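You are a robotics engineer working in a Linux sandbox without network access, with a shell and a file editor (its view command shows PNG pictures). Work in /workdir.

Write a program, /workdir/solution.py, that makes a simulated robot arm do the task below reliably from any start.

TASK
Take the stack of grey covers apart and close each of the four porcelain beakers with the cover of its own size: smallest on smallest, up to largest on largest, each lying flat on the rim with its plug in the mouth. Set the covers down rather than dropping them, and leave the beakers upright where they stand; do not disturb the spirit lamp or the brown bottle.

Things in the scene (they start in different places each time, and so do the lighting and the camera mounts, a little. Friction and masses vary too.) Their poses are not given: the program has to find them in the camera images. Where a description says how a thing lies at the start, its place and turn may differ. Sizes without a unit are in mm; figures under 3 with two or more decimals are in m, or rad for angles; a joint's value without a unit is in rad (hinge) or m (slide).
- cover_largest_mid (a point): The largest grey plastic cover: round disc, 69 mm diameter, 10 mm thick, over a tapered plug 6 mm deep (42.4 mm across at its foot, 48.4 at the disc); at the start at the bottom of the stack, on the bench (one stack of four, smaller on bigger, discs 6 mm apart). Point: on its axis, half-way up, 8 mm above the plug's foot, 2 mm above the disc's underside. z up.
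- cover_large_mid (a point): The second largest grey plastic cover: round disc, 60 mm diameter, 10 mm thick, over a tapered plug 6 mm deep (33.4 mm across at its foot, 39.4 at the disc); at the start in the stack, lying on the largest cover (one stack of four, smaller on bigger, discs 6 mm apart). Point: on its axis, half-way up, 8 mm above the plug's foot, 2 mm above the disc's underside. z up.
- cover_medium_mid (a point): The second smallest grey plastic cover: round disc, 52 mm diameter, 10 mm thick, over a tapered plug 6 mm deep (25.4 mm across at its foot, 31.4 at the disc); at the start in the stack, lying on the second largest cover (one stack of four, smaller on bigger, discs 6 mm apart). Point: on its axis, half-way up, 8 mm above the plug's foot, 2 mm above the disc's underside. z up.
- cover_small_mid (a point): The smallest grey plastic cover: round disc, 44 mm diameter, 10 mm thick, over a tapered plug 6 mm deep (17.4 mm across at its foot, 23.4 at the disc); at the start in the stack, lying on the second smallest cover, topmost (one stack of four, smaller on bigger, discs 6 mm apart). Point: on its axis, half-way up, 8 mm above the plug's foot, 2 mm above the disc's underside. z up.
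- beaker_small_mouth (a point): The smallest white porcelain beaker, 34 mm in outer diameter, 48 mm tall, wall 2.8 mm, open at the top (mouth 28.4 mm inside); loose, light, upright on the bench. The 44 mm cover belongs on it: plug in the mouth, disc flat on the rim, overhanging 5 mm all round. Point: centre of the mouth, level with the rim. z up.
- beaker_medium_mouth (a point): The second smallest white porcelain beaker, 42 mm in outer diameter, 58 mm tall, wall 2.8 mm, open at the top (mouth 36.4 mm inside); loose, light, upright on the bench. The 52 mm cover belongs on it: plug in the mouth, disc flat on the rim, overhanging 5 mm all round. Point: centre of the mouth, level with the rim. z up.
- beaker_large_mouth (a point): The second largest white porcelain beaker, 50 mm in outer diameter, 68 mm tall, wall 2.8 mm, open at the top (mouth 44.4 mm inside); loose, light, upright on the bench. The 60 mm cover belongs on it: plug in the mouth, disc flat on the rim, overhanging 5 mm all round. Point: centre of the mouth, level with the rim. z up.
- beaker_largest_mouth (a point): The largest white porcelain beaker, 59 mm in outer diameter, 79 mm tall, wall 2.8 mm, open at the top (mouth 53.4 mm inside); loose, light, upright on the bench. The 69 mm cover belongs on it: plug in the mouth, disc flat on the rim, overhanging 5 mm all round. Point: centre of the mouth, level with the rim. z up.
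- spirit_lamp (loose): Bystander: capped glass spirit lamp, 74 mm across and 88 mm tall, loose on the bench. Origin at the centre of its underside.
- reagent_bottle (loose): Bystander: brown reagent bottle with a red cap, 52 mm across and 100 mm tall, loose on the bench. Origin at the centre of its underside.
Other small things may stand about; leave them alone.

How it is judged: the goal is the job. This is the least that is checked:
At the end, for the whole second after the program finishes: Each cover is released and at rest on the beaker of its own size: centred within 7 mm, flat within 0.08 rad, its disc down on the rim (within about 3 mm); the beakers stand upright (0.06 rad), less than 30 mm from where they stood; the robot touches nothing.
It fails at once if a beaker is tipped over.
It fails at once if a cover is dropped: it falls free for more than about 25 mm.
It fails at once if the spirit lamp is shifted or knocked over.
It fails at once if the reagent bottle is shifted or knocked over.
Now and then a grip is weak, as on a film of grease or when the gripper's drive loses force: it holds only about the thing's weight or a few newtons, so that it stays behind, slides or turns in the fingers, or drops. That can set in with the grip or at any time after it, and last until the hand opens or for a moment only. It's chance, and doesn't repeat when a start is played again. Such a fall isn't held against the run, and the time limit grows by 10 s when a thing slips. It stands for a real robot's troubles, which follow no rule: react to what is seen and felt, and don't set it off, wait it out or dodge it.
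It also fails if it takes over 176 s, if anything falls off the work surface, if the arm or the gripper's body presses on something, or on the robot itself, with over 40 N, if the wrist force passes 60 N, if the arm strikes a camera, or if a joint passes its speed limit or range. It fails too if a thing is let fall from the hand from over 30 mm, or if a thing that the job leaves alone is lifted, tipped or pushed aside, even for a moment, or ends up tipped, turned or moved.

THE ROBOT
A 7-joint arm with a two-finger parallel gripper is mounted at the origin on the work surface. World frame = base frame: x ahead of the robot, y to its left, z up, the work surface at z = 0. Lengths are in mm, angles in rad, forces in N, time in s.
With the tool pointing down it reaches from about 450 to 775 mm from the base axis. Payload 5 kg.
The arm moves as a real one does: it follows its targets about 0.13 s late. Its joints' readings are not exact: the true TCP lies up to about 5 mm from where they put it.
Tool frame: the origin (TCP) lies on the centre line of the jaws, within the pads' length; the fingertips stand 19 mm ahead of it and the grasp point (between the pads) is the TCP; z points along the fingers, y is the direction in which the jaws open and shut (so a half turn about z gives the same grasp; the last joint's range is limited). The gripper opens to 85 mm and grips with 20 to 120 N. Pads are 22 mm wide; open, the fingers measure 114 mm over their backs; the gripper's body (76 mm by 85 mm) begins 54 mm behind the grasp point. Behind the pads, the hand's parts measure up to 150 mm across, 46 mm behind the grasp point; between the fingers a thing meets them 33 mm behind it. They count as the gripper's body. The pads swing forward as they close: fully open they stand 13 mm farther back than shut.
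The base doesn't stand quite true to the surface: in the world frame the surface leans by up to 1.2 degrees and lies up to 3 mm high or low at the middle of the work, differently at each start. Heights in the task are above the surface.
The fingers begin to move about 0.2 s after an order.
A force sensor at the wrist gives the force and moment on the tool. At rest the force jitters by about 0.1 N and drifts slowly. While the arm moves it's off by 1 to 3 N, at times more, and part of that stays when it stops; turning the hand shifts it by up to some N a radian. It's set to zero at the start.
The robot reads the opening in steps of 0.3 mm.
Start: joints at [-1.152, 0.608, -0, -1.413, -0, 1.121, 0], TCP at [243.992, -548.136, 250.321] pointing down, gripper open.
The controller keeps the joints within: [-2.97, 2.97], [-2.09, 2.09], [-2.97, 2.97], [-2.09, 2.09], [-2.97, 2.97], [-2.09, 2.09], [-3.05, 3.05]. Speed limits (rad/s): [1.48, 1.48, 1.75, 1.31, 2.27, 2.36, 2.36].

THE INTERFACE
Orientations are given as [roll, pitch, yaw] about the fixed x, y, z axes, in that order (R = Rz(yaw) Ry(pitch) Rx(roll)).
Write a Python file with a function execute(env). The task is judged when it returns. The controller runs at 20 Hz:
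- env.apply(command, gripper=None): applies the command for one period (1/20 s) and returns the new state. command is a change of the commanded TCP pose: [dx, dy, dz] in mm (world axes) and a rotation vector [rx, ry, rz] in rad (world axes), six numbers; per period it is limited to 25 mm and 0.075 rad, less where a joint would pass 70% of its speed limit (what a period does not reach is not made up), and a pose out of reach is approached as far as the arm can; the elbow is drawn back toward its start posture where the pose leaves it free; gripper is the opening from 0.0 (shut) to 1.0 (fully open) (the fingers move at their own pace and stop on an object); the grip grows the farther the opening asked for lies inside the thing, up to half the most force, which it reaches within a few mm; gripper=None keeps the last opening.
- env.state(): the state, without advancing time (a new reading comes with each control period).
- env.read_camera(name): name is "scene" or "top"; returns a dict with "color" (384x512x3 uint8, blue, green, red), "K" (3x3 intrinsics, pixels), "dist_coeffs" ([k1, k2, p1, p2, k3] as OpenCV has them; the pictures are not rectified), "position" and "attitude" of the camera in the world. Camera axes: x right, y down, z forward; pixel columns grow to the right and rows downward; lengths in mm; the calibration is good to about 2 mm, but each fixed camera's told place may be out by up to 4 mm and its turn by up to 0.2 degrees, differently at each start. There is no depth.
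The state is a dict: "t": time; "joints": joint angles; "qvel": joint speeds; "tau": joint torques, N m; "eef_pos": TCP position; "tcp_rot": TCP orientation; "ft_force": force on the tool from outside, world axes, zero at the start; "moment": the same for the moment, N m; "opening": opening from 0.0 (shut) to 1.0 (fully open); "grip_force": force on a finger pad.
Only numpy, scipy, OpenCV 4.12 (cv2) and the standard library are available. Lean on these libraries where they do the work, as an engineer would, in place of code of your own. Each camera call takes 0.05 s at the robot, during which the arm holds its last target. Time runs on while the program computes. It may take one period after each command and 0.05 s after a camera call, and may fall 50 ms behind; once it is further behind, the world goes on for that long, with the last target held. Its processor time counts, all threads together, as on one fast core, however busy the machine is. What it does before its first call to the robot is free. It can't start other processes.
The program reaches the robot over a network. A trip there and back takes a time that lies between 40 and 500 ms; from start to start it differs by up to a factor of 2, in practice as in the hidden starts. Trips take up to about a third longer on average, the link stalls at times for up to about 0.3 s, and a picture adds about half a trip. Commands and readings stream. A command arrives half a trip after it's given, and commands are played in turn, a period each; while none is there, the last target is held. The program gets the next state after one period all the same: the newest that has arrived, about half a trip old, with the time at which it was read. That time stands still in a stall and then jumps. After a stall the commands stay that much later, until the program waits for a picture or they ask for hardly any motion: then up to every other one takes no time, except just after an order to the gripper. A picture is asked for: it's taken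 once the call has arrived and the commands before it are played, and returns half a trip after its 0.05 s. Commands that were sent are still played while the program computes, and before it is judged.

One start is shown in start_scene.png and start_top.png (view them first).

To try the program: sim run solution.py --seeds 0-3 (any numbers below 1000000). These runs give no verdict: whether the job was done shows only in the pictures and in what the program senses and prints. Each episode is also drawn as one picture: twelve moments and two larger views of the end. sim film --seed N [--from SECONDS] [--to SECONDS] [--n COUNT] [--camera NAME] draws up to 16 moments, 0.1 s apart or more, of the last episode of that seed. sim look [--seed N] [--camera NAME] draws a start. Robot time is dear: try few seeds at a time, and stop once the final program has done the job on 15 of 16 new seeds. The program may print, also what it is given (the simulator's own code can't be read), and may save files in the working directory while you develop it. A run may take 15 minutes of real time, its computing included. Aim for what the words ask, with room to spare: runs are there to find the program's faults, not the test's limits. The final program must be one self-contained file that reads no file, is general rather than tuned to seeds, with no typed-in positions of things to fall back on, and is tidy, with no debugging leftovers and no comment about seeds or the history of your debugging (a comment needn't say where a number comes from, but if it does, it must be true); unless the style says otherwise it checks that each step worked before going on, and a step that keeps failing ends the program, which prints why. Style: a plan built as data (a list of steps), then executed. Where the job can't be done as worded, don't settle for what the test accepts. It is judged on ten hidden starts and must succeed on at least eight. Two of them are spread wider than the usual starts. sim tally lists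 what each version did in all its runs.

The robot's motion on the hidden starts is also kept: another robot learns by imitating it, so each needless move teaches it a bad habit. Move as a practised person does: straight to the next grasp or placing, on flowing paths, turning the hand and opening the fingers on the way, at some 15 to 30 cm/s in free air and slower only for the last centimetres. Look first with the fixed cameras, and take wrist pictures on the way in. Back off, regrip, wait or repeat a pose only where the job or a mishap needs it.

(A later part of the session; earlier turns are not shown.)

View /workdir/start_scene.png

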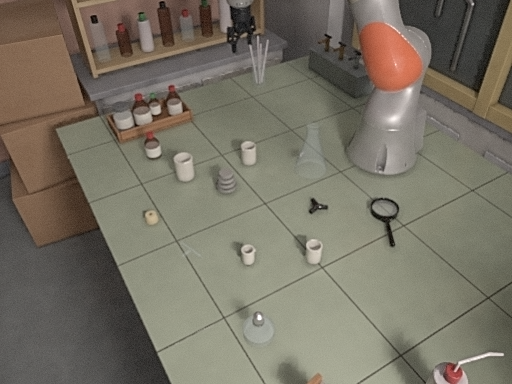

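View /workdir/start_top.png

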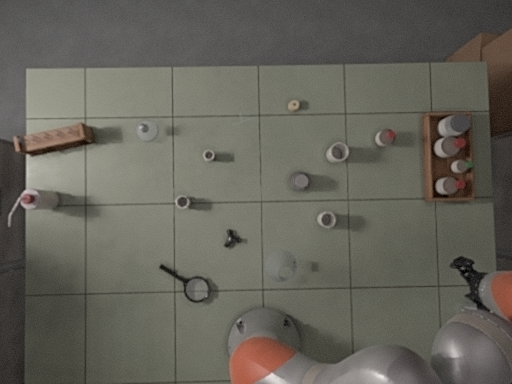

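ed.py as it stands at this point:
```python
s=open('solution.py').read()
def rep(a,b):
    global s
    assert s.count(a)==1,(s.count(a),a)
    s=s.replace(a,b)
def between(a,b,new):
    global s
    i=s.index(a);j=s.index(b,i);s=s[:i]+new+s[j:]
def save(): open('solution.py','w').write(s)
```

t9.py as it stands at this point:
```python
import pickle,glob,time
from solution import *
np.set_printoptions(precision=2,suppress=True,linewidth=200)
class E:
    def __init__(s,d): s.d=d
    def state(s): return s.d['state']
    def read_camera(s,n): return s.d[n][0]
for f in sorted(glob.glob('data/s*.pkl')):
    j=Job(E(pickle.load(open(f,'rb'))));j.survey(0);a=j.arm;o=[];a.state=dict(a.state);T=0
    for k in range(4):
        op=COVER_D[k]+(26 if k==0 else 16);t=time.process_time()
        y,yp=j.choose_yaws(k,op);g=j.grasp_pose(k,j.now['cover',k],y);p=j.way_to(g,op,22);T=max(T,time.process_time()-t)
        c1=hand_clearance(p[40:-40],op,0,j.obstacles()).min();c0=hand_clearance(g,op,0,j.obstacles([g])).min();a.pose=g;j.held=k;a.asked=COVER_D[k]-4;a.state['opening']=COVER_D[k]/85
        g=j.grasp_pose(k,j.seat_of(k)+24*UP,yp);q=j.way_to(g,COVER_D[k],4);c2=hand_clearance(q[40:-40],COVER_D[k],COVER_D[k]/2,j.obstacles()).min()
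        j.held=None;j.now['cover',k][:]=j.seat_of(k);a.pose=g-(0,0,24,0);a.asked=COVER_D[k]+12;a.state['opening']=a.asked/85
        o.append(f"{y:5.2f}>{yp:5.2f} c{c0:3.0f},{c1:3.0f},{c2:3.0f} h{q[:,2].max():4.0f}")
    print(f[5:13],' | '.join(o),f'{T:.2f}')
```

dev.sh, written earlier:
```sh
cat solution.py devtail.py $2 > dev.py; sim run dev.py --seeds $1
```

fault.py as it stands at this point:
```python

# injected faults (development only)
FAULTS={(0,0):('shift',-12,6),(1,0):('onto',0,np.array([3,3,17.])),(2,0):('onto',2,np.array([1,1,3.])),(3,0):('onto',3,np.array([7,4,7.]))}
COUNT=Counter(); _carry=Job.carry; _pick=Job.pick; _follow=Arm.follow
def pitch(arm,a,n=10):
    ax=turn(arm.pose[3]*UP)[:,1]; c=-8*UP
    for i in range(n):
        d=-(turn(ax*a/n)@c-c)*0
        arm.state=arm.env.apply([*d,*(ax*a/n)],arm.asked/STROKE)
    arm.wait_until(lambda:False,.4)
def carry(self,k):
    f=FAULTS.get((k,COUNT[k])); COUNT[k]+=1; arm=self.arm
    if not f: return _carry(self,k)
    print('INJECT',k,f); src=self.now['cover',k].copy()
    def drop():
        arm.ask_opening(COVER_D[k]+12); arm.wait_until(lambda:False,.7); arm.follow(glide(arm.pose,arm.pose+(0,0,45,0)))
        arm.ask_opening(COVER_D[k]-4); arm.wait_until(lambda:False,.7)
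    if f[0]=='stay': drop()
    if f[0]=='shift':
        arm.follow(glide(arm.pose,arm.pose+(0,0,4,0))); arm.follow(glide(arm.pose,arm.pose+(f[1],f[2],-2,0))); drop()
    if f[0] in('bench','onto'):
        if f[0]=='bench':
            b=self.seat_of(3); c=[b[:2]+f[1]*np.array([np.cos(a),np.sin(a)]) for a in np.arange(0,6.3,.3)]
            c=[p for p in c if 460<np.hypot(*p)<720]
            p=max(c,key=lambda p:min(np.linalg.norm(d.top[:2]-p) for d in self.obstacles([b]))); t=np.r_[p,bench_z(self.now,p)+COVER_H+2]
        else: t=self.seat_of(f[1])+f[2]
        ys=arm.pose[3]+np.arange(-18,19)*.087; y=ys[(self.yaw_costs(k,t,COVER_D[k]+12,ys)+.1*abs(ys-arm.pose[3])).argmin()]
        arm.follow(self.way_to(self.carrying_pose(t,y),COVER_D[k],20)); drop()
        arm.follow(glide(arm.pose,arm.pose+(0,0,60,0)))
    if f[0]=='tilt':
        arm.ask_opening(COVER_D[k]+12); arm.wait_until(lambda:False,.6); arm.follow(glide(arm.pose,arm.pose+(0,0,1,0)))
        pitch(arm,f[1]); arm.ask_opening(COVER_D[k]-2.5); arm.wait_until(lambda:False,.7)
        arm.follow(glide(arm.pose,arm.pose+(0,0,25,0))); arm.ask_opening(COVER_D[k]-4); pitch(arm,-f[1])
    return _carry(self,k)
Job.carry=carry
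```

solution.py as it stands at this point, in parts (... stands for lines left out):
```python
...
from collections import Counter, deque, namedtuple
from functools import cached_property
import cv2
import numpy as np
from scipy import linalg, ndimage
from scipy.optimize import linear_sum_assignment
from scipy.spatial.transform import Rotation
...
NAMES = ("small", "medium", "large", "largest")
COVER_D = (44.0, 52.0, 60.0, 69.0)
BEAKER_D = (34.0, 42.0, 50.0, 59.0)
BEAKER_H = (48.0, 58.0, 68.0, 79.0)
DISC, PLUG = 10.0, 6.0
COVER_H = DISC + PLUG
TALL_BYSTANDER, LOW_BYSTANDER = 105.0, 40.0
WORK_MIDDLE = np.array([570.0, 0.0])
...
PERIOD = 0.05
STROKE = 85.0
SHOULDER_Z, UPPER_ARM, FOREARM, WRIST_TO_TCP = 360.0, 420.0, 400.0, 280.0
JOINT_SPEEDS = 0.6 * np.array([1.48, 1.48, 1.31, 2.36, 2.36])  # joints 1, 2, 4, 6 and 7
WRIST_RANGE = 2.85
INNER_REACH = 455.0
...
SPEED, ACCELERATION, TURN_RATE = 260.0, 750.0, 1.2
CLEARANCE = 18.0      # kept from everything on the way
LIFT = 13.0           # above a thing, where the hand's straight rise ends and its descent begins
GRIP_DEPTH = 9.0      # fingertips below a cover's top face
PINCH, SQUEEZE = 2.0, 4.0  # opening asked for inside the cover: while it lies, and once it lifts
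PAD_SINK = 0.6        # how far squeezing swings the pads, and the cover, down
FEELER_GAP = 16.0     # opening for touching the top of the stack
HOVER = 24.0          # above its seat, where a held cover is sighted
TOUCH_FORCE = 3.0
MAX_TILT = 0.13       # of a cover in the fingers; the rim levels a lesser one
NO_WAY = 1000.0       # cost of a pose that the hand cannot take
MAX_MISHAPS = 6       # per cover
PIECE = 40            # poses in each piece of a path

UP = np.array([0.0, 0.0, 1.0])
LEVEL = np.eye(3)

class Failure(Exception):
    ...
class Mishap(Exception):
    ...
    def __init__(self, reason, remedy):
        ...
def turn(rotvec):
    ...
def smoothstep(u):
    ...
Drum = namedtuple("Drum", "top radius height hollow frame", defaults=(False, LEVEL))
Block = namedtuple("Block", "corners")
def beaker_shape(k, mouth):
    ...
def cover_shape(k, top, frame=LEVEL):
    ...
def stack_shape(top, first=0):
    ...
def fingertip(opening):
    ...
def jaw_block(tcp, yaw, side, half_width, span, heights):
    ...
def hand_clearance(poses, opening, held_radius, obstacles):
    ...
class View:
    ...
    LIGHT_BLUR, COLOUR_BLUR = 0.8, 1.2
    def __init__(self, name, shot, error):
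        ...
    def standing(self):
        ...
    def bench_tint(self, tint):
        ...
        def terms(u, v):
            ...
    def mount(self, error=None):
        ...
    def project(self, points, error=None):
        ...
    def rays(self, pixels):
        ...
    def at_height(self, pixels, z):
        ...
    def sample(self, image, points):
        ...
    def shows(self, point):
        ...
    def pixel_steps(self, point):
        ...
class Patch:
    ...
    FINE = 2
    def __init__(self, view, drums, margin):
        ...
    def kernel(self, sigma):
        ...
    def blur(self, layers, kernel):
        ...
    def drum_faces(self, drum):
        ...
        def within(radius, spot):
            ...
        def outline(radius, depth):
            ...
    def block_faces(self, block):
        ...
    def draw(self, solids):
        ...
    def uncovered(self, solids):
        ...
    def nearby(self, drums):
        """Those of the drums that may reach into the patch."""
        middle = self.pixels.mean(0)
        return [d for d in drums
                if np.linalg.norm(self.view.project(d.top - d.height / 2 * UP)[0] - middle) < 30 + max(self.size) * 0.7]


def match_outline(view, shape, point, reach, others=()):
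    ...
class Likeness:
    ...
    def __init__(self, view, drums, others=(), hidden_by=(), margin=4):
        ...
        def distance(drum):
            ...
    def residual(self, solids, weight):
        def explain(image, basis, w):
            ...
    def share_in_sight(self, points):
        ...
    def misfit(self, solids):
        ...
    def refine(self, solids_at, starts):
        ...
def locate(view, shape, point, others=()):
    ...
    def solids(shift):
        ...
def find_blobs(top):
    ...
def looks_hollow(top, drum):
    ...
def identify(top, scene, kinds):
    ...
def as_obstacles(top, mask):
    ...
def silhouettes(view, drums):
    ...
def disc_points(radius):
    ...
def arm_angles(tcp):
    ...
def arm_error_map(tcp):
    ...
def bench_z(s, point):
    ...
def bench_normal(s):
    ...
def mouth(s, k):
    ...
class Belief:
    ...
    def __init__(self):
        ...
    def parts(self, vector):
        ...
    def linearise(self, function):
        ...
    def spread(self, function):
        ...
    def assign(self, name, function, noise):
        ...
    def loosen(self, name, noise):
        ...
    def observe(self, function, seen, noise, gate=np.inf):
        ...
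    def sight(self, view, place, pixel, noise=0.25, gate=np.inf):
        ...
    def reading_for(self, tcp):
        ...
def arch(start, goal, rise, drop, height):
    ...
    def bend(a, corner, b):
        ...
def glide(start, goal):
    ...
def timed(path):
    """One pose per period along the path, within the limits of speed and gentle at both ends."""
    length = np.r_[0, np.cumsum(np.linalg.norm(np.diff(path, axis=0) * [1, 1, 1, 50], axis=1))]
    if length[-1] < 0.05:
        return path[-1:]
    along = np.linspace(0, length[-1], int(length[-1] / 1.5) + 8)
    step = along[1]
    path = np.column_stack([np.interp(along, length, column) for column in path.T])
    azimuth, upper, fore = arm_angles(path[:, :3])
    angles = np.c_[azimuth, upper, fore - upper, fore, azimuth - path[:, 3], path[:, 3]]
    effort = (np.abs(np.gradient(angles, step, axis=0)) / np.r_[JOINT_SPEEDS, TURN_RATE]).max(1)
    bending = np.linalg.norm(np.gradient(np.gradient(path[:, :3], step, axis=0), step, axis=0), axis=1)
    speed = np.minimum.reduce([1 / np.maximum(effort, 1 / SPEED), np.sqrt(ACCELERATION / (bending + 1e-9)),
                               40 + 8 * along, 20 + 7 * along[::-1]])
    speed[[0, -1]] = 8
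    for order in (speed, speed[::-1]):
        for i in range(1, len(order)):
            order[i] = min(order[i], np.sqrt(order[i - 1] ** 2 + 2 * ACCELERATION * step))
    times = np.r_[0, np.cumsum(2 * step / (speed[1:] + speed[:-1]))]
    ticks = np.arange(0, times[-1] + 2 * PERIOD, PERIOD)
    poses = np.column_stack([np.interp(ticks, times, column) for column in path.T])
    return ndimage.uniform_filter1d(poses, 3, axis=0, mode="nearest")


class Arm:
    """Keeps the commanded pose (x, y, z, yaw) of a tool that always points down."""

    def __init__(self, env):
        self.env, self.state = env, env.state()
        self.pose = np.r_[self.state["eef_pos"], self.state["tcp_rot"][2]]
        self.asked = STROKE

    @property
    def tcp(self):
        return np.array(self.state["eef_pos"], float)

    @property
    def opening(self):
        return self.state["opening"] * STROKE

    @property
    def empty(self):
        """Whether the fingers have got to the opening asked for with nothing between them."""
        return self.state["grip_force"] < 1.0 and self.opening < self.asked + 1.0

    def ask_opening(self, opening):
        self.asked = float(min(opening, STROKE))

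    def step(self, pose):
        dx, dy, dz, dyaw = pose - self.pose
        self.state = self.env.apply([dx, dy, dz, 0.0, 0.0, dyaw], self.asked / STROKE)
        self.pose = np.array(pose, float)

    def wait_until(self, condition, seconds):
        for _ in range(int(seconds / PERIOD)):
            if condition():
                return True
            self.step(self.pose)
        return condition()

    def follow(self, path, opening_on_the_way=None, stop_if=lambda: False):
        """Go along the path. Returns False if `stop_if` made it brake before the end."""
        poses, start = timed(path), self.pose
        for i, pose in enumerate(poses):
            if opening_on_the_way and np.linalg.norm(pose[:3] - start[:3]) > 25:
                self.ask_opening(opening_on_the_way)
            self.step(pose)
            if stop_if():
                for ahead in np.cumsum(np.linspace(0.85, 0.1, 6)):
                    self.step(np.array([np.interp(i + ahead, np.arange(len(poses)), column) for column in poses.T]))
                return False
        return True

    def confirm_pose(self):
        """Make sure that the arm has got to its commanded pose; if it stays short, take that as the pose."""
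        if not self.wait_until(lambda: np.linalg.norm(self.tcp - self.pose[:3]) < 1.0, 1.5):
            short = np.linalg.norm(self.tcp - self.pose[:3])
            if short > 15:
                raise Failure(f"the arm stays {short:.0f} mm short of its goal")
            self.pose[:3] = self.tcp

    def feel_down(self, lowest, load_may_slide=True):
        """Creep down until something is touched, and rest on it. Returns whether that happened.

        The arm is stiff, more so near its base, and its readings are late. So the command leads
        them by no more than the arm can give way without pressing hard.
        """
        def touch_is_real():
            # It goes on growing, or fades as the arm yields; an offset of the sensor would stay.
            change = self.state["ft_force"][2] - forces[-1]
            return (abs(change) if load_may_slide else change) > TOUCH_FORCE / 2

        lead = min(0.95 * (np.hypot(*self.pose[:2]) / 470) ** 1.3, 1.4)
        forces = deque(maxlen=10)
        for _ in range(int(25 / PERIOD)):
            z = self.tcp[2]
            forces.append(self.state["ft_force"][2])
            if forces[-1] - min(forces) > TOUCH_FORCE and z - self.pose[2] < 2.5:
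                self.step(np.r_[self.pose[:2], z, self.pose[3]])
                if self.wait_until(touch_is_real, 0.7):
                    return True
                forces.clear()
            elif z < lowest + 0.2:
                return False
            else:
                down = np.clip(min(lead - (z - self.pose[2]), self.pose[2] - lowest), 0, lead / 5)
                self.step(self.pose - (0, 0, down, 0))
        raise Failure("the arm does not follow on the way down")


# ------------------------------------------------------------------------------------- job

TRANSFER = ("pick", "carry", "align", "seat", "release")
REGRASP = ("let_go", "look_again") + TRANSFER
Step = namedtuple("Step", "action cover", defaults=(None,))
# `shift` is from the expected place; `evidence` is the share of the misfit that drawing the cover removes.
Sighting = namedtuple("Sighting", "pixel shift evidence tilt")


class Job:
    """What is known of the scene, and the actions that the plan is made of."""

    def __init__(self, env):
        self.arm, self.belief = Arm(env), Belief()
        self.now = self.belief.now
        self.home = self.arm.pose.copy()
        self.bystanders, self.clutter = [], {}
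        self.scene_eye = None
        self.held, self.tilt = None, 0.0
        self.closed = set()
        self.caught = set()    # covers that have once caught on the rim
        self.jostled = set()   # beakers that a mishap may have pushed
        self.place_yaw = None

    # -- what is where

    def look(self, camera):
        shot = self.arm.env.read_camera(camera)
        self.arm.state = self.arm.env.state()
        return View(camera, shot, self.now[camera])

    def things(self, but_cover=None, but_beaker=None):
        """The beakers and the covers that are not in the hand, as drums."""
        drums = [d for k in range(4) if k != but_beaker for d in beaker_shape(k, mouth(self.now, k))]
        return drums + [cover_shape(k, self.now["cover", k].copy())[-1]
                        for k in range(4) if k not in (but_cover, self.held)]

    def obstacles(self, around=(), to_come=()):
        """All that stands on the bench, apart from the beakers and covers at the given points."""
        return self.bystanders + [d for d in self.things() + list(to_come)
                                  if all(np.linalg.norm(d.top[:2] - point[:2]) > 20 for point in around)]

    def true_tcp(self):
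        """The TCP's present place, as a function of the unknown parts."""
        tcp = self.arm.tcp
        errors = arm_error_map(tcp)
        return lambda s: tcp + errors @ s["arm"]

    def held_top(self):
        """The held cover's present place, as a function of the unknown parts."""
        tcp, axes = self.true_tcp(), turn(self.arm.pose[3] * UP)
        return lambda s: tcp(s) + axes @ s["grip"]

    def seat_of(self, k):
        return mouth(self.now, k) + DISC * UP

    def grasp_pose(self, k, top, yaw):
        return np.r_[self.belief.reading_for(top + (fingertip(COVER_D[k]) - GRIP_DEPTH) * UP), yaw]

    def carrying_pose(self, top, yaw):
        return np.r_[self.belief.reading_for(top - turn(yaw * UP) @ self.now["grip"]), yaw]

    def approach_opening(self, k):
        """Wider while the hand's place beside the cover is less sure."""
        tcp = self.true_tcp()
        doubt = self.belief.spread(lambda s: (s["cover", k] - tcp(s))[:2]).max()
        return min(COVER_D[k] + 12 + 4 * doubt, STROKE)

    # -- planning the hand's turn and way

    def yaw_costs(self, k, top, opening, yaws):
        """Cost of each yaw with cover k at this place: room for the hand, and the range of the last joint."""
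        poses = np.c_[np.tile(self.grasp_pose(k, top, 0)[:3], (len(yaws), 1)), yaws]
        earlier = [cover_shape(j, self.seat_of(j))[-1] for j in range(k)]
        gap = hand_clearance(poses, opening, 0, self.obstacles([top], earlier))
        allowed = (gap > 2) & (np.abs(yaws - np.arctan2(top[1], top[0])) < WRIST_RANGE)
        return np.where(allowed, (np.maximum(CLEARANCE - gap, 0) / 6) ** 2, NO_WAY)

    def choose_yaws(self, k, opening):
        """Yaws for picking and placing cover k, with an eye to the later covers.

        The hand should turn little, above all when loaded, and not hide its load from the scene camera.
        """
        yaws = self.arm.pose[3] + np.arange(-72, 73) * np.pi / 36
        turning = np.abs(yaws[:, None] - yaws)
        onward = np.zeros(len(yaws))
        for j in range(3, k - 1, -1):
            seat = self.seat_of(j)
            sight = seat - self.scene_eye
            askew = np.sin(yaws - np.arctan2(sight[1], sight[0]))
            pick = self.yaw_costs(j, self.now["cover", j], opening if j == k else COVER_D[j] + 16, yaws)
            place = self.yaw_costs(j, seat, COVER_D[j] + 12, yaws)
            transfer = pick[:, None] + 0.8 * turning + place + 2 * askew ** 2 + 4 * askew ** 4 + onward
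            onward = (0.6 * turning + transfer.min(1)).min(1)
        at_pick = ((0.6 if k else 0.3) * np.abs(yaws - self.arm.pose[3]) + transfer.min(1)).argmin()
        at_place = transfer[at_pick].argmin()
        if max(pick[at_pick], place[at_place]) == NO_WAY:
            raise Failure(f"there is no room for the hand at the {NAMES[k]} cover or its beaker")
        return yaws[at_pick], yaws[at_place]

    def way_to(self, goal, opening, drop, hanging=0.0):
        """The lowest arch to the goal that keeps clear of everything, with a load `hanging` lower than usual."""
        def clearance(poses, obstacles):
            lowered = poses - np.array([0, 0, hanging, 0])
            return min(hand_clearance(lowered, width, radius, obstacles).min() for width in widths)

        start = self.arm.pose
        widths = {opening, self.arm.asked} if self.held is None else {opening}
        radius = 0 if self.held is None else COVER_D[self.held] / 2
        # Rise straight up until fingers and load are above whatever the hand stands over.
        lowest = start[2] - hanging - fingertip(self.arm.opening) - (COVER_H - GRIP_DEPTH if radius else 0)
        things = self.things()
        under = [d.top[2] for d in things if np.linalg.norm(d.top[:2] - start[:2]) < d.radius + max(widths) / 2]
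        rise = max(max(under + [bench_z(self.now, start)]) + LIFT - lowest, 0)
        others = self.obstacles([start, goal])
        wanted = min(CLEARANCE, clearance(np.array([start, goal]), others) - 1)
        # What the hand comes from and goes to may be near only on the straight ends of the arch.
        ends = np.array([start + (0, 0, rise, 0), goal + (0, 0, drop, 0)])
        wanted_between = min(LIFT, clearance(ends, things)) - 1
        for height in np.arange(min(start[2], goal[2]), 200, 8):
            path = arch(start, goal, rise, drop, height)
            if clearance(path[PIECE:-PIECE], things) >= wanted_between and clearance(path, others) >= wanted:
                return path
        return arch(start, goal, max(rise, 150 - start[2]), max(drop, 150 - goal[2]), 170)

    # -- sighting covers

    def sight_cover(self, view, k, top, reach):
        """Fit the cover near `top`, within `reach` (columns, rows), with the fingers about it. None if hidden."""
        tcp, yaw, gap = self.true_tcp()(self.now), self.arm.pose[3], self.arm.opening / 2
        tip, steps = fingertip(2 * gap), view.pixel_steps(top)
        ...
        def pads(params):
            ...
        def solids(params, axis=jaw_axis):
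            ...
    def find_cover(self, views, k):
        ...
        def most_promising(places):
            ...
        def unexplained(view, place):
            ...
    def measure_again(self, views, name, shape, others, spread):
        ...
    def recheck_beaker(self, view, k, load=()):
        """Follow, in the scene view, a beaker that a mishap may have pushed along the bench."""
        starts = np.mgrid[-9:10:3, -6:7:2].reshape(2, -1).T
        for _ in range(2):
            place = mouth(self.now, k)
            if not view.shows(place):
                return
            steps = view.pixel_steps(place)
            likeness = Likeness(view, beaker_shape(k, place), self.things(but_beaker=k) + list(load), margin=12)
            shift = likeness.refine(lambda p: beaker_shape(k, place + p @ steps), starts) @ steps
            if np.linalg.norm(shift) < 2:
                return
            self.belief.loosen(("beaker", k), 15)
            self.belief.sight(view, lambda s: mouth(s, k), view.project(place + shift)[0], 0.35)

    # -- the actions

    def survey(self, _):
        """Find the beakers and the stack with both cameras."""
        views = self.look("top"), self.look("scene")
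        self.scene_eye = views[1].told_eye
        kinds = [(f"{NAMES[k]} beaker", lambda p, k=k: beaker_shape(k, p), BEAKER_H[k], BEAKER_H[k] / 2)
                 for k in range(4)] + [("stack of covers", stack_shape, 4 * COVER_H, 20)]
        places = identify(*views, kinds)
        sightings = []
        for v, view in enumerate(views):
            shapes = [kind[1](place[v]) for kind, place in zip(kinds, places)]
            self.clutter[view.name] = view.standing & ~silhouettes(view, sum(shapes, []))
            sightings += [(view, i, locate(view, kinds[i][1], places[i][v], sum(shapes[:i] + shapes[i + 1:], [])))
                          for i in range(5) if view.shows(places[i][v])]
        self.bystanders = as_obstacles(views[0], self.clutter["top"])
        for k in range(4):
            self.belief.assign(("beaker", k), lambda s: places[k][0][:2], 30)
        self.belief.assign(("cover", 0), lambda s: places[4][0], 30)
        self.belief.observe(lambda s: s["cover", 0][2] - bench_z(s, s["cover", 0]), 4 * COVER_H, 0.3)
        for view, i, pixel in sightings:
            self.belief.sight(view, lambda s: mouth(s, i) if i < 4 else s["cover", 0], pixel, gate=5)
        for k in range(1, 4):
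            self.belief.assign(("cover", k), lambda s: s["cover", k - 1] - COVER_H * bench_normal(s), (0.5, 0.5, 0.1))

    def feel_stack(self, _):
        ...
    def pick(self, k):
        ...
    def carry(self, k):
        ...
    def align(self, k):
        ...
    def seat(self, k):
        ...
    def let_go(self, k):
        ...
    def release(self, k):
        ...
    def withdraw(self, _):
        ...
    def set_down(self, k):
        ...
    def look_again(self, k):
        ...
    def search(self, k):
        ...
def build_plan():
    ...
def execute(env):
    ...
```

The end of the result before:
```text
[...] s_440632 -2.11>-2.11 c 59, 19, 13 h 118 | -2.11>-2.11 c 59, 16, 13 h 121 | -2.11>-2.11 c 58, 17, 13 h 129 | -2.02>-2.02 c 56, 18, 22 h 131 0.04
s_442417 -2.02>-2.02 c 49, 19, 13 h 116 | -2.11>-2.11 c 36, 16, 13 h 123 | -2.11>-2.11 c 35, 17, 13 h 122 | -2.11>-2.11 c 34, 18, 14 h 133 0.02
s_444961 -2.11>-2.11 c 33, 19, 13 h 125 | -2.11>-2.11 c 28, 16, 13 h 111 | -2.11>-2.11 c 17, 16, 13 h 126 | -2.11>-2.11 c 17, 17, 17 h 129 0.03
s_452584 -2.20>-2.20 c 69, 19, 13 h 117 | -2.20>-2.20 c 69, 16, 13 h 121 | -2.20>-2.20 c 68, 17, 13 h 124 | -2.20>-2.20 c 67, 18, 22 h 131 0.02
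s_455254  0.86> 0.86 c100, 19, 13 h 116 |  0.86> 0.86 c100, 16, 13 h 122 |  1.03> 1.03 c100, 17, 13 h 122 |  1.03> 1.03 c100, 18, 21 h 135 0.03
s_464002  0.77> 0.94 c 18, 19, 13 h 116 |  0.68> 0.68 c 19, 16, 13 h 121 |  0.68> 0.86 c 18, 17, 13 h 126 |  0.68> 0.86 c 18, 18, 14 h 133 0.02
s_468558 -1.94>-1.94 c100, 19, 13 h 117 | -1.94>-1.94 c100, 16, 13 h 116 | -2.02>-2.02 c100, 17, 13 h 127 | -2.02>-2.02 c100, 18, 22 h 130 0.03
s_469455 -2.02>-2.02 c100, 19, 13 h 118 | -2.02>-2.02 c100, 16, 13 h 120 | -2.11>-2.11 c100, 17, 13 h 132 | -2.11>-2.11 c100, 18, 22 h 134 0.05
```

```bash
cd /workdir; sed -n 258p solution.py; python3 - <<'E'
from ed import *
rep('''        return [d for d in drums
                if np.linalg.norm(self.view.project(d.top - d.height / 2 * UP)[0] - middle) < 30 + max(self.size) * 0.7]
''' ,'''        reach = 30 + 0.7 * max(self.size)
        return [d for d in drums if np.linalg.norm(self.view.project(d.top - d.height / 2 * UP)[0] - middle) < reach]
''')
save()
E
awk 'length>120{print FILENAME": "FNR": "$0}' solution.py
sed -i "s/^FAULTS=.*/FAULTS={(0,0):('stay',),(2,0):('bench',70),(3,0):('onto',3,np.array([7,4,7.]))}/" fault.py; sh dev.sh 13 fault.py | grep -v "obs "
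```

```text
            return [(face, (x, y, x * x, x * y, y * y, y ** 3)), (np.maximum(outline(radius, drum.height) - face, 0), (s, s * s))]
solution.py: 258:             return [(face, (x, y, x * x, x * y, y * y, y ** 3)), (np.maximum(outline(radius, drum.height) - face, 0), (s, s * s))]
seed 13: stopped at 51.69 s: the arm or the gripper's body pressed on something with over 40 N (gripper body on beaker_largest_c8) (51.69 s, 4.12 s of it while the program computed)
  peaks (forces smoothed over 0.04 s; joint_speed as a share of its limit): {'wrist_N': 49.66, 'joint_speed': 0.59}
  printed:
      0.0 surveyNone   0.4s cpu 1.14 F0 [array([ 450., -454.,   46.]), array([428., -13.,  59.]), array([594., -50.,  68.]), array([626., 237.,  81.])][523.22 256.04  66.73]
      0.4 feel_stackNone 8.8s cpu 0.17 F25 
      9.3 pick0        1.1s cpu 0.04 F7 yaw 0.77>0.94
    INJECT 0 ('stay',)
    carry, small cover: it has slipped from the fingers
           see look_again0 shift 2.6 evidence 0.39 tilt 0.00
     13.2 look_again0  0.3s cpu 0.09 F0 
     13.5 pick0        1.4s cpu 0.05 F9 yaw 0.77>0.94
           see align0 shift 5.0 evidence 0.53 tilt 0.00
     18.8 seat0        1.9s cpu 0.03 F10 gripF 59
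           see release0 shift 1.1 evidence 0.32 tilt 0.00
     21.5 pick1        4.6s cpu 0.10 F10 yaw 0.68>0.68
           see align1 shift 0.1 evidence 0.68 tilt 0.00
     28.4 seat1        3.0s cpu 0.05 F9 gripF 60
           see release1 shift 0.7 evidence 0.52 tilt 0.00
     32.1 pick2        2.8s cpu 0.06 F8 yaw 0.68>0.86
    INJECT 2 ('bench', 70)
    carry, large cover: it has slipped from the fingers
           see look_again2 shift 7.2 evidence 0.13 tilt 0.00
     40.2 look_again2  0.3s cpu 0.15 F0 
    look_again, large cover: it is not where it lay
     40.6 search2      4.9s cpu 2.34 F2 
     45.4 pick2        6.2s cpu 0.08 F3 yaw -1.41>-1.94
    saved 464002
seed 13 drawn, picture: /workdir/pics/film_52_13.png
1 run
```

```bash
cd /workdir; python3 - <<'E'
import pickle,os,time
from solution import *
np.set_printoptions(precision=1,suppress=True,linewidth=200)
R=pickle.load(open('runs/464002.pkl','rb'));s=R['sight'][-1];b=Belief();b.mean[:]=s['mean'];m=mouth(b.now,3);print(m,bench_z(b.now,m))
for tag,c,g,st in R['log'][-14:]:
    p=st['eef_pos']+arm_error_map(st['eef_pos'])@b.now['arm'];print(tag,round(st['t'],2),(m-p)@turn(st['tcp_rot'][2]*UP),st['ft_force'],st['moment'].round(2),round(st['opening']*85))
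L=[l for l in R['log'] if l[0]=='carry2'];st=min(L[25:],key=lambda l:l[3]['eef_pos'][2])[3];p=st['eef_pos']+arm_error_map(st['eef_pos'])@b.now['arm'];print((m-p)@turn(st['tcp_rot'][2]*UP),max(np.linalg.norm(l[3]['ft_force']) for l in L))
E
```

View /workdir/pics/film_52_13.png

```text
[627.4 236.4  81.8] 2.77972789266349
pick2 50.94 [-168.7   52.   -20.7] [ 0.5  0.1 -0.8] [-0.  0. -0.] 82
pick2 51.0 [-157.6   41.6  -17.7] [-0.3 -0.9  0.1] [ 0. -0. -0.] 82
pick2 51.05 [-148.1   32.8  -15. ] [ 0.7  0.2 -0.5] [ 0.  0. -0.] 82
pick2 51.1 [-138.5   24.1  -12.4] [ 0.7  0.4 -1.1] [ 0. -0. -0.] 82
pick2 51.15 [-128.8   15.5   -9.7] [-0.1  0.8  0. ] [ 0.  0. -0.] 82
pick2 51.19 [-120.8    8.4   -7.4] [-0.6  1.  -1.1] [ 0.  0. -0.] 82
pick2 51.25 [-109.5   -1.4   -4. ] [ 0.2  0.5 -0.7] [ 0. -0. -0.] 82
pick2 51.29 [-101.4   -8.4   -1.4] [-0.1  0.1 -0.1] [ 0. -0. -0.] 82
pick2 51.35 [-90.3 -17.9   2.8] [0.2 1.  0.3] [ 0. -0. -0.] 82
pick2 51.39 [-82.6 -24.4   6.1] [1.6 1.1 0.1] [ 0. -0. -0.] 82
pick2 51.45 [-72.5 -32.7  11.3] [ 1.5  2.  -0.8] [ 0.1 -0.  -0. ] 82
pick2 51.5 [-65.2 -38.7  16.2] [1.8 2.8 0.8] [ 0.1 -0.  -0. ] 82
pick2 51.55 [-59.3 -43.4  21.3] [1.4 2.4 1. ] [ 0.1 -0.1 -0. ] 82
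pick2 51.6 [-55.1 -46.8  26.5] [ 1.1  1.6 -0.2] [ 0.1 -0.1 -0. ] 82
Traceback (most recent call last):
  File "<stdin>", line 7, in <module>
ValueError: min() iterable argument is empty
```

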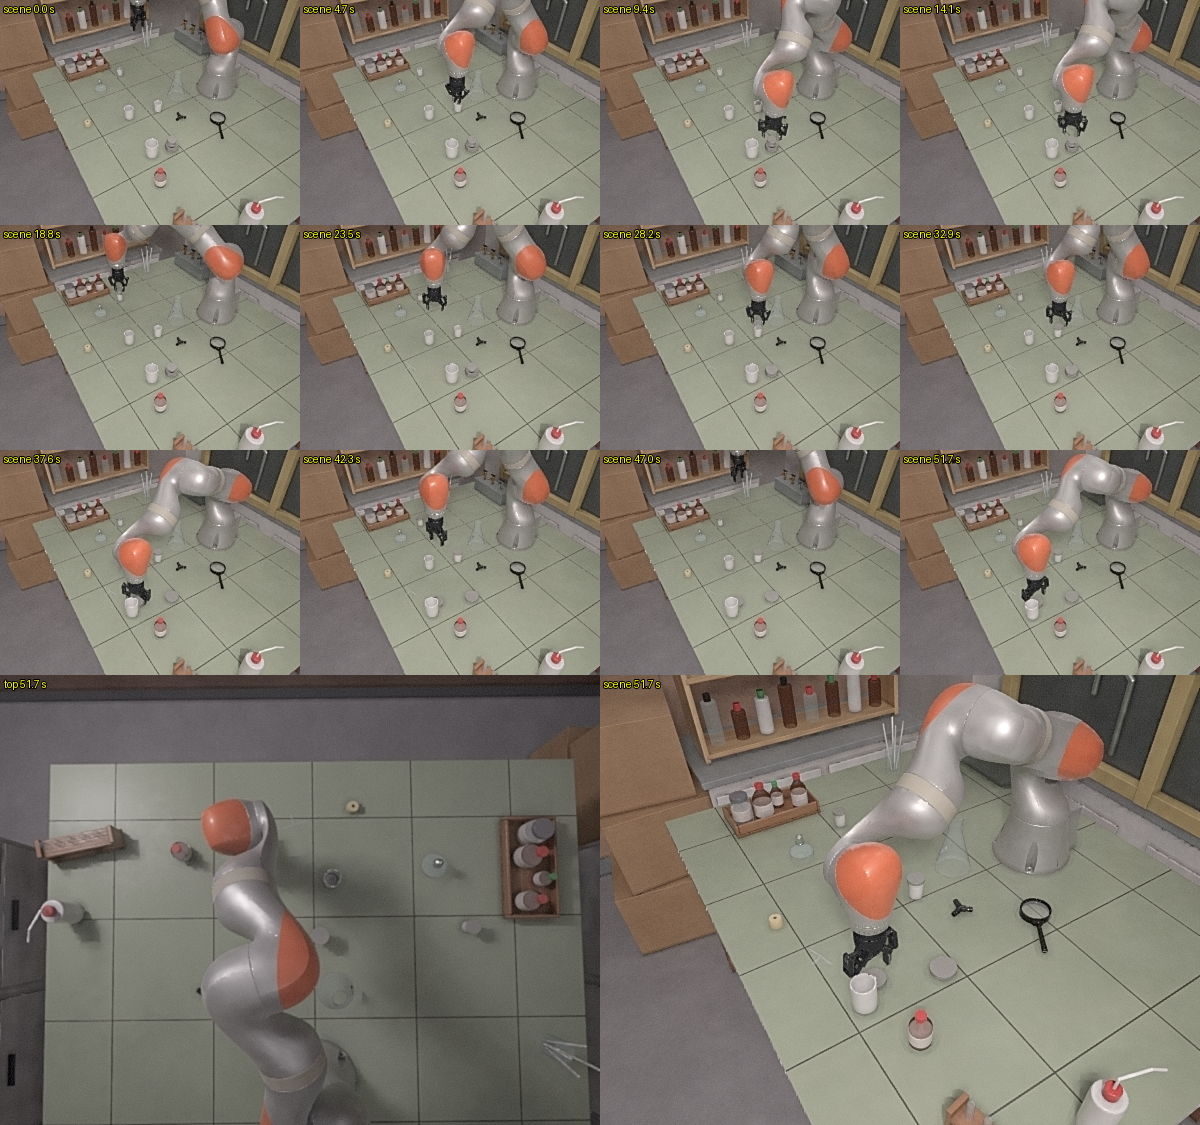

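```bash
cd /workdir; cat > t10.py <<'E'
import pickle
from solution import *
np.set_printoptions(precision=1,suppress=True,linewidth=200)
R=pickle.load(open('runs/464002.pkl','rb'));s=R['sight'][-1]
class E:
    pics=R['pics'][:2]
    def state(z): return R['pics'][0][3]
    def read_camera(z,n): return [p[2] for p in z.pics if p[1]==n][0]
    def apply(z,*a): return z.state()
e=E();j=Job(e);j.survey(0);j.belief.mean[:]=s['mean'];j.closed={0,1};e.pics=R['pics'][-2:]
print([mouth(j.now,k) for k in range(4)],j.now['cover',3])
j.search(2)
print([mouth(j.now,k) for k in range(4)],j.now['cover',2],j.now['cover',3],j.approach_opening(2),j.choose_yaws(2,82))
ys=np.arange(-2.6,.6,.2);print(np.c_[ys,j.yaw_costs(2,j.now['cover',2],82,ys)].T, R['log'][-1][3]['tcp_rot'],R['log'][-1][3]['eef_pos'])
E
python3 t10.py
```

```text
[array([ 452.6, -452.9,   47.7]), array([430.8, -13.4,  60.2]), array([596.4, -50.1,  69.3]), array([627.4, 236.4,  81.8])] [524.7 255.6  19.3]
[array([ 452.5, -452.9,   47.9]), array([430.6, -13.5,  60.2]), array([596.2, -50.2,  69.4]), array([635.2, 275.4,  81.9])] [685.7 195.2  18.3] [524.1 255.2  19.3] 85.0 (np.float64(-1.413793638972827), np.float64(-1.9373924145711259))
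[[  -2.6   -2.4   -2.2   -2.    -1.8   -1.6   -1.4   -1.2   -1.    -0.8   -0.6   -0.4   -0.2    0.     0.2    0.4]
 [1000.  1000.  1000.  1000.     3.7    1.5    0.     0.     0.     0.     0.     1.5    3.7 1000.  1000.  1000. ]] [-3.1  0.  -1.4] [682.1 191.1  55.8]
```

```bash
cd /workdir; sim film --seed 13 --from 34.8 --to 38 --n 12; python3 - <<'E'
import pickle
from solution import *
np.set_printoptions(precision=1,suppress=True,linewidth=200)
R=pickle.load(open('runs/464002.pkl','rb'))
for tag,c,g,st in R['log'][::2]:
    if 34.6<st['t']<38: print(tag,round(st['t'],2),st['eef_pos'],st['tcp_rot'][2].round(2),st['ft_force'],round(st['opening']*85))
E
```

```text
picture: /workdir/pics/part_1_13.png
pick2 34.63 [524.3 257.   40.8] 0.68 [ 0.7 -0.4  0.2] 82
pick2 34.73 [524.3 257.   40.7] 0.68 [ 0.7 -0.2  0.1] 73
pick2 34.81 [524.3 257.   40.7] 0.68 [ 0.6 -0.3  0.2] 61
pick2 34.93 [524.4 257.   40.9] 0.68 [-0.7 -0.9  7.5] 59
pick2 35.03 [524.4 257.   40.9] 0.68 [-0.7 -0.8  7.4] 59
pick2 35.13 [524.4 257.   41. ] 0.68 [ 0.1 -0.6  3.5] 59
pick2 35.21 [524.3 257.   41.7] 0.68 [ 0.7 -0.3 -1.2] 59
pick2 35.33 [524.3 256.9  48.3] 0.68 [ 0.8 -0.1 -1.3] 57
pick2 35.43 [525.8 256.5  59.5] 0.68 [ 0.5  0.4 -0.6] 57
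pick2 35.52 [530.8 254.9  71.5] 0.68 [-0.8  0.1  0.8] 57
pick2 35.62 [542.  251.1  82.9] 0.68 [-0.6  0.   0.8] 57
pick2 35.71 [556.6 246.   90.2] 0.68 [-1.  -0.9  1.3] 57
pick2 35.83 [584.5 236.2  96.4] 0.68 [-0.   0.3  1.4] 57
pick2 35.93 [608.4 227.7  97.6] 0.68 [ 0.2 -0.7 -0.4] 57
pick2 36.03 [631.5 219.4  95.7] 0.68 [ 1.  -0.5 -0.9] 57
pick2 36.11 [647.6 213.7  91.8] 0.68 [ 1.6 -0.7  0.8] 57
pick2 36.23 [669.1 205.9  80.3] 0.68 [ 1.9 -1.1  0.7] 59
pick2 36.33 [679.4 202.   66.8] 0.68 [ 2.  -0.3  0.4] 57
pick2 36.43 [684.  200.2  51.6] 0.68 [ 1.6 -1.1 -0.4] 57
pick2 36.54 [685.2 199.8  38.5] 0.68 [ 1.2 -1.  -1.5] 57
pick2 36.63 [685.5 199.7  31.8] 0.68 [ 0.4 -0.8 -0.9] 57
pick2 36.73 [685.5 199.7  28.1] 0.68 [-0.2 -0.4  1.2] 57
pick2 36.83 [685.8 199.9  27.2] 0.68 [1.  1.2 7.8] 57
pick2 36.93 [685.9 199.9  27. ] 0.68 [0.3 1.3 9.2] 57
pick2 37.03 [685.7 199.8  26.6] 0.68 [ 0.4 -0.3  0.1] 67
pick2 37.12 [685.7 199.7  26.5] 0.68 [ 0.7 -0.3  0.3] 72
pick2 37.22 [685.7 199.7  26.5] 0.68 [ 0.7 -0.3  0.4] 72
pick2 37.33 [685.7 199.7  26.5] 0.68 [ 0.5 -0.4  0.3] 72
pick2 37.43 [685.7 199.7  26.5] 0.68 [ 0.7 -0.3  0.3] 72
pick2 37.52 [685.7 199.7  26.9] 0.68 [ 0.7 -0.1 -0.2] 72
pick2 37.63 [685.6 199.7  30.4] 0.68 [ 0.8  0.2 -1.1] 72
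pick2 37.73 [685.6 199.7  39.2] 0.68 [ 0.7 -0.3 -1.8] 72
pick2 37.83 [685.7 199.7  51.5] 0.68 [ 0.5 -0.3  0.8] 72
pick2 37.93 [685.9 199.8  61.7] 0.68 [ 0.5 -0.   0.9] 72
```

```bash
cd /workdir; python3 - <<'E'
from ed import *
rep('''            return [(face, (x, y, x * x, x * y, y * y, y ** 3)), (np.maximum(outline(radius, drum.height) - face, 0), (s, s * s))]
''','''            side = np.maximum(outline(radius, drum.height) - face, 0)
            return [(face, (x, y, x * x, x * y, y * y, y ** 3)), (side, (s, s * s))]
''')
between("        def clearance(poses, obstacles):","        start = self.arm.pose\n",'''        def keeps_clear(poses, obstacles, margin):
            """Whether the margin is kept, except just where the ends of the way have less room."""
            lowered = poses - np.array([0, 0, hanging, 0])
            gap = np.min([hand_clearance(lowered, width, radius, obstacles) for width in widths], axis=0)
            eased = [gap[end] + 0.3 * np.linalg.norm(poses[:, :2] - poses[end, :2], axis=1) for end in (0, -1)]
            return np.all(gap >= np.minimum(margin, np.minimum(*eased)) - 1)

''')
between("        wanted = min(CLEARANCE","    # -- sighting covers",'''        for height in np.arange(min(start[2], goal[2]), 190, 8):
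            steep = max(rise, height - 30 - start[2]), max(drop, height - 30 - goal[2])
            for up, down in dict.fromkeys([(rise, drop), (steep[0], drop), (rise, steep[1]), steep]):
                path = arch(start, goal, up, down, height)
                # What the hand comes from and goes to may be near only on the straight ends of the arch.
                if keeps_clear(path[PIECE:-PIECE], things, LIFT) and keeps_clear(path, others, CLEARANCE):
                    return path
        return arch(start, goal, max(rise, 150 - start[2]), max(drop, 150 - goal[2]), 175)

''')
rep('''            self.belief.sight(view, lambda s: mouth(s, k), view.project(place + shift)[0], 0.35)
''','''            self.belief.sight(view, lambda s: mouth(s, k), view.project(place + shift)[0], 0.35)
            if np.linalg.norm(self.now["beaker", k] - self.stood[k]) > MAX_PUSH:
                raise Failure(f"the {NAMES[k]} beaker has been pushed from its place")
''')
rep("NO_WAY = 1000.0 ","MAX_PUSH = 30.0       # of a beaker from where it stood\nNO_WAY = 1000.0 ")
rep("self.bystanders, self.clutter = [], {}","self.bystanders, self.clutter, self.stood = [], {}, []")
rep('''        for k in range(1, 4):
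            self.belief.assign(("cover", k), lambda s: s["cover", k - 1]''','''        self.stood = [self.now["beaker", k].copy() for k in range(4)]
        for k in range(1, 4):
            self.belief.assign(("cover", k), lambda s: s["cover", k - 1]''')
save()
f=open('fault.py').read()
f=f.replace("ys=arm.pose[3]+np.arange(-18,19)*.087;","ys=arm.pose[3]+np.arange(-36,37)*.087;")
open('fault.py','w').write(f)
E
OPENBLAS_NUM_THREADS=1 python3 t9.py;  sh dev.sh 13 fault.py | grep -v "obs "
```

```text
s0.pkl -1.94>-1.94 c100, 19, 13 h 113 | -2.11>-2.11 c100, 16, 13 h 128 | -2.11>-2.11 c100, 17, 13 h 139 | -2.11>-2.11 c100, 18, 17 h 131 0.03
s1.pkl -2.11>-2.11 c 32, 19, 13 h 117 | -2.11>-2.11 c 31, 16, 13 h 120 | -2.11>-2.11 c 16, 17, 13 h 129 | -1.68>-1.94 c 21, 18, 17 h 131 0.03
s2.pkl -2.02>-2.02 c 59, 19, 13 h 116 | -2.02>-2.02 c 59, 16, 13 h 122 | -2.02>-2.02 c 59, 17, 13 h 125 | -2.02>-2.02 c 58, 18, 17 h 134 0.03
s3.pkl -2.02>-2.02 c100, 19, 13 h 115 | -2.02>-2.02 c100, 16, 13 h 121 | -2.02>-2.02 c100, 17, 13 h 120 | -2.02>-2.02 c100, 17, 12 h 129 0.02
s4.pkl -2.02>-2.02 c100, 19, 13 h 119 | -2.02>-2.02 c100, 16, 13 h 119 | -2.11>-2.11 c100, 17, 13 h 127 | -2.11>-2.11 c100, 18, 20 h 136 0.02
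s5.pkl -2.11>-2.11 c100, 19, 13 h 114 | -2.11>-2.11 c100, 16, 13 h 119 | -2.11>-2.11 c100, 17, 13 h 131 | -2.02>-2.02 c100, 18, 18 h 129 0.02
s6.pkl -2.02>-2.02 c 80, 19, 13 h 118 | -2.02>-2.02 c 80, 16, 13 h 123 | -2.02>-2.02 c 80, 17, 13 h 127 | -2.02>-2.02 c 79, 18, 22 h 132 0.03
s7.pkl -2.02>-2.02 c 59, 19, 13 h 119 | -2.02>-2.02 c 43, 16, 13 h 121 | -2.02>-2.02 c 43, 17, 13 h 121 | -2.02>-2.02 c 38, 17, 21 h 137 0.02
s_402341 -2.02>-2.02 c100, 19, 13 h 119 | -2.02>-2.02 c100, 16, 13 h 121 | -2.02>-2.02 c100, 17, 13 h 125 | -2.02>-2.02 c100, 18, 19 h 136 0.03
s_408074 -1.94>-1.94 c100, 19, 13 h 118 | -2.02>-2.02 c100, 16, 13 h 120 | -2.02>-2.02 c100, 17, 13 h 123 | -2.11>-2.11 c100, 18, 22 h 133 0.05
s_408934 -2.02>-2.02 c 72, 19, 13 h 115 | -2.02>-2.02 c 67, 16, 13 h 118 | -2.02>-2.02 c 54, 17, 13 h 130 | -2.02>-2.02 c 54, 18, 18 h 136 0.02
s_412853 -2.02>-2.02 c100, 19, 13 h 121 | -2.02>-2.02 c100, 15, 13 h 120 | -2.02>-2.02 c100, 17, 13 h 130 | -2.02>-2.02 c100, 18, 13 h 129 0.03
s_413290 -2.20>-2.20 c100, 19, 13 h 119 | -1.59>-1.59 c100, 16, 13 h 117 | -1.85>-1.85 c100, 17, 13 h 125 | -1.85>-1.85 c100, 16, 16 h 128 0.02
s_417194 -2.02>-2.02 c 23, 19, 13 h 117 | -2.02>-2.02 c 20, 16, 13 h 121 | -2.20>-2.20 c 23, 17, 13 h 125 | -2.20>-2.20 c 18, 13, 19 h 134 0.02
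s_424560 -1.94>-1.94 c100, 19, 13 h 116 | -1.94>-1.94 c100, 16, 13 h 120 | -1.94>-1.94 c100, 17, 13 h 130 | -1.94>-1.94 c100, 18, 18 h 139 0.03
s_427304 -2.11>-2.11 c 27, 19, 13 h 124 | -2.02>-2.02 c 31, 16, 13 h 147 | -2.02>-2.02 c 31, 17, 13 h 129 | -2.02>-2.02 c 31, 18, 22 h 133 0.17
s_427499 -2.11>-2.11 c 46, 19, 13 h 119 | -2.11>-2.11 c 40, 16, 13 h 119 | -2.11>-2.11 c 38, 17, 12 h 121 | -2.11>-2.11 c 32, 18, 17 h 128 0.03
s_427809 -2.02>-2.02 c100, 19, 13 h 114 | -2.11>-2.11 c100, 16, 13 h 128 | -2.11>-2.11 c100, 17, 13 h 123 | -2.11>-2.11 c100, 16, 21 h 134 0.06
s_429436 -2.20>-2.20 c100, 19, 13 h 116 | -2.02>-2.02 c100, 16, 13 h 118 | -2.02>-2.02 c100, 17, 13 h 128 | -2.02>-2.02 c100, 18, 14 h 127 0.02
s_430329 -1.94>-1.94 c 22, 19, 13 h 114 | -1.59>-1.76 c 19, 16, 13 h 119 | -1.59>-2.02 c 18, 17, 13 h 126 | -1.59>-1.76 c 17, 17, 13 h 132 0.02
s_440632 -2.11>-2.11 c 59, 19, 13 h 118 | -2.11>-2.11 c 59, 16, 13 h 121 | -2.11>-2.11 c 58, 17, 13 h 129 | -2.02>-2.02 c 56, 18, 22 h 131 0.04
s_442417 -2.02>-2.02 c 49, 19, 13 h 116 | -2.11>-2.11 c 36, 16, 13 h 123 | -2.11>-2.11 c 35, 17, 13 h 122 | -2.11>-2.11 c 34, 18, 14 h 133 0.02
s_444961 -2.11>-2.11 c 33, 19, 13 h 125 | -2.11>-2.11 c 28, 16, 13 h 111 | -2.11>-2.11 c 17, 16, 13 h 126 | -2.11>-2.11 c 17, 17, 17 h 129 0.03
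s_452584 -2.20>-2.20 c 69, 19, 13 h 117 | -2.20>-2.20 c 69, 16, 13 h 121 | -2.20>-2.20 c 68, 17, 13 h 124 | -2.20>-2.20 c 67, 18, 22 h 131 0.02
s_455254  0.86> 0.86 c100, 19, 13 h 116 |  0.86> 0.86 c100, 16, 13 h 122 |  1.03> 1.03 c100, 17, 13 h 122 |  1.03> 1.03 c100, 18, 18 h 135 0.02
s_464002  0.77> 0.94 c 18, 19, 13 h 116 |  0.68> 0.68 c 19, 16, 13 h 121 |  0.68> 0.86 c 18, 17, 13 h 126 |  0.68> 0.86 c 18, 18, 14 h 133 0.03
s_468558 -1.94>-1.94 c100, 19, 13 h 117 | -1.94>-1.94 c100, 16, 13 h 116 | -2.02>-2.02 c100, 17, 13 h 127 | -2.02>-2.02 c100, 18, 22 h 130 0.03
s_469455 -2.02>-2.02 c100, 19, 13 h 118 | -2.02>-2.02 c100, 16, 13 h 120 | -2.11>-2.11 c100, 17, 13 h 131 | -2.11>-2.11 c100, 18, 22 h 134 0.03
seed 13: stopped at 36.92 s: the force at the wrist passed 60 N (36.92 s, 1.88 s of it while the program computed)
  peaks (forces smoothed over 0.04 s; joint_speed as a share of its limit): {'wrist_N': 72.31, 'joint_speed': 0.59}
  printed:
      0.0 surveyNone   0.4s cpu 1.28 F0 [array([ 450., -454.,   46.]), array([428., -13.,  59.]), array([594., -50.,  68.]), array([626., 237.,  81.])][523.22 256.04  66.73]
      0.4 feel_stackNone 9.0s cpu 0.20 F24 
      9.4 pick0        1.1s cpu 0.04 F6 yaw 0.77>0.94
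    INJECT 0 ('stay',)
    carry, small cover: it has slipped from the fingers
           see look_again0 shift 2.6 evidence 0.40 tilt 0.00
     13.4 look_again0  0.4s cpu 0.11 F0 
     13.8 pick0        1.4s cpu 0.06 F9 yaw 0.77>0.94
           see align0 shift 5.0 evidence 0.52 tilt 0.00
     19.1 seat0        1.9s cpu 0.04 F10 gripF 59
           see release0 shift 0.3 evidence 0.30 tilt 0.00
     21.8 pick1        4.7s cpu 0.12 F7 yaw 0.68>0.68
           see align1 shift 0.3 evidence 0.69 tilt 0.00
     28.8 seat1        2.9s cpu 0.07 F9 gripF 60
           see release1 shift 0.8 evidence 0.50 tilt 0.00
     32.5 pick2        2.8s cpu 0.07 F8 yaw 0.68>0.86
    INJECT 2 ('bench', 70)
    saved 464002
seed 13 drawn, picture: /workdir/pics/film_53_13.png
1 run
```

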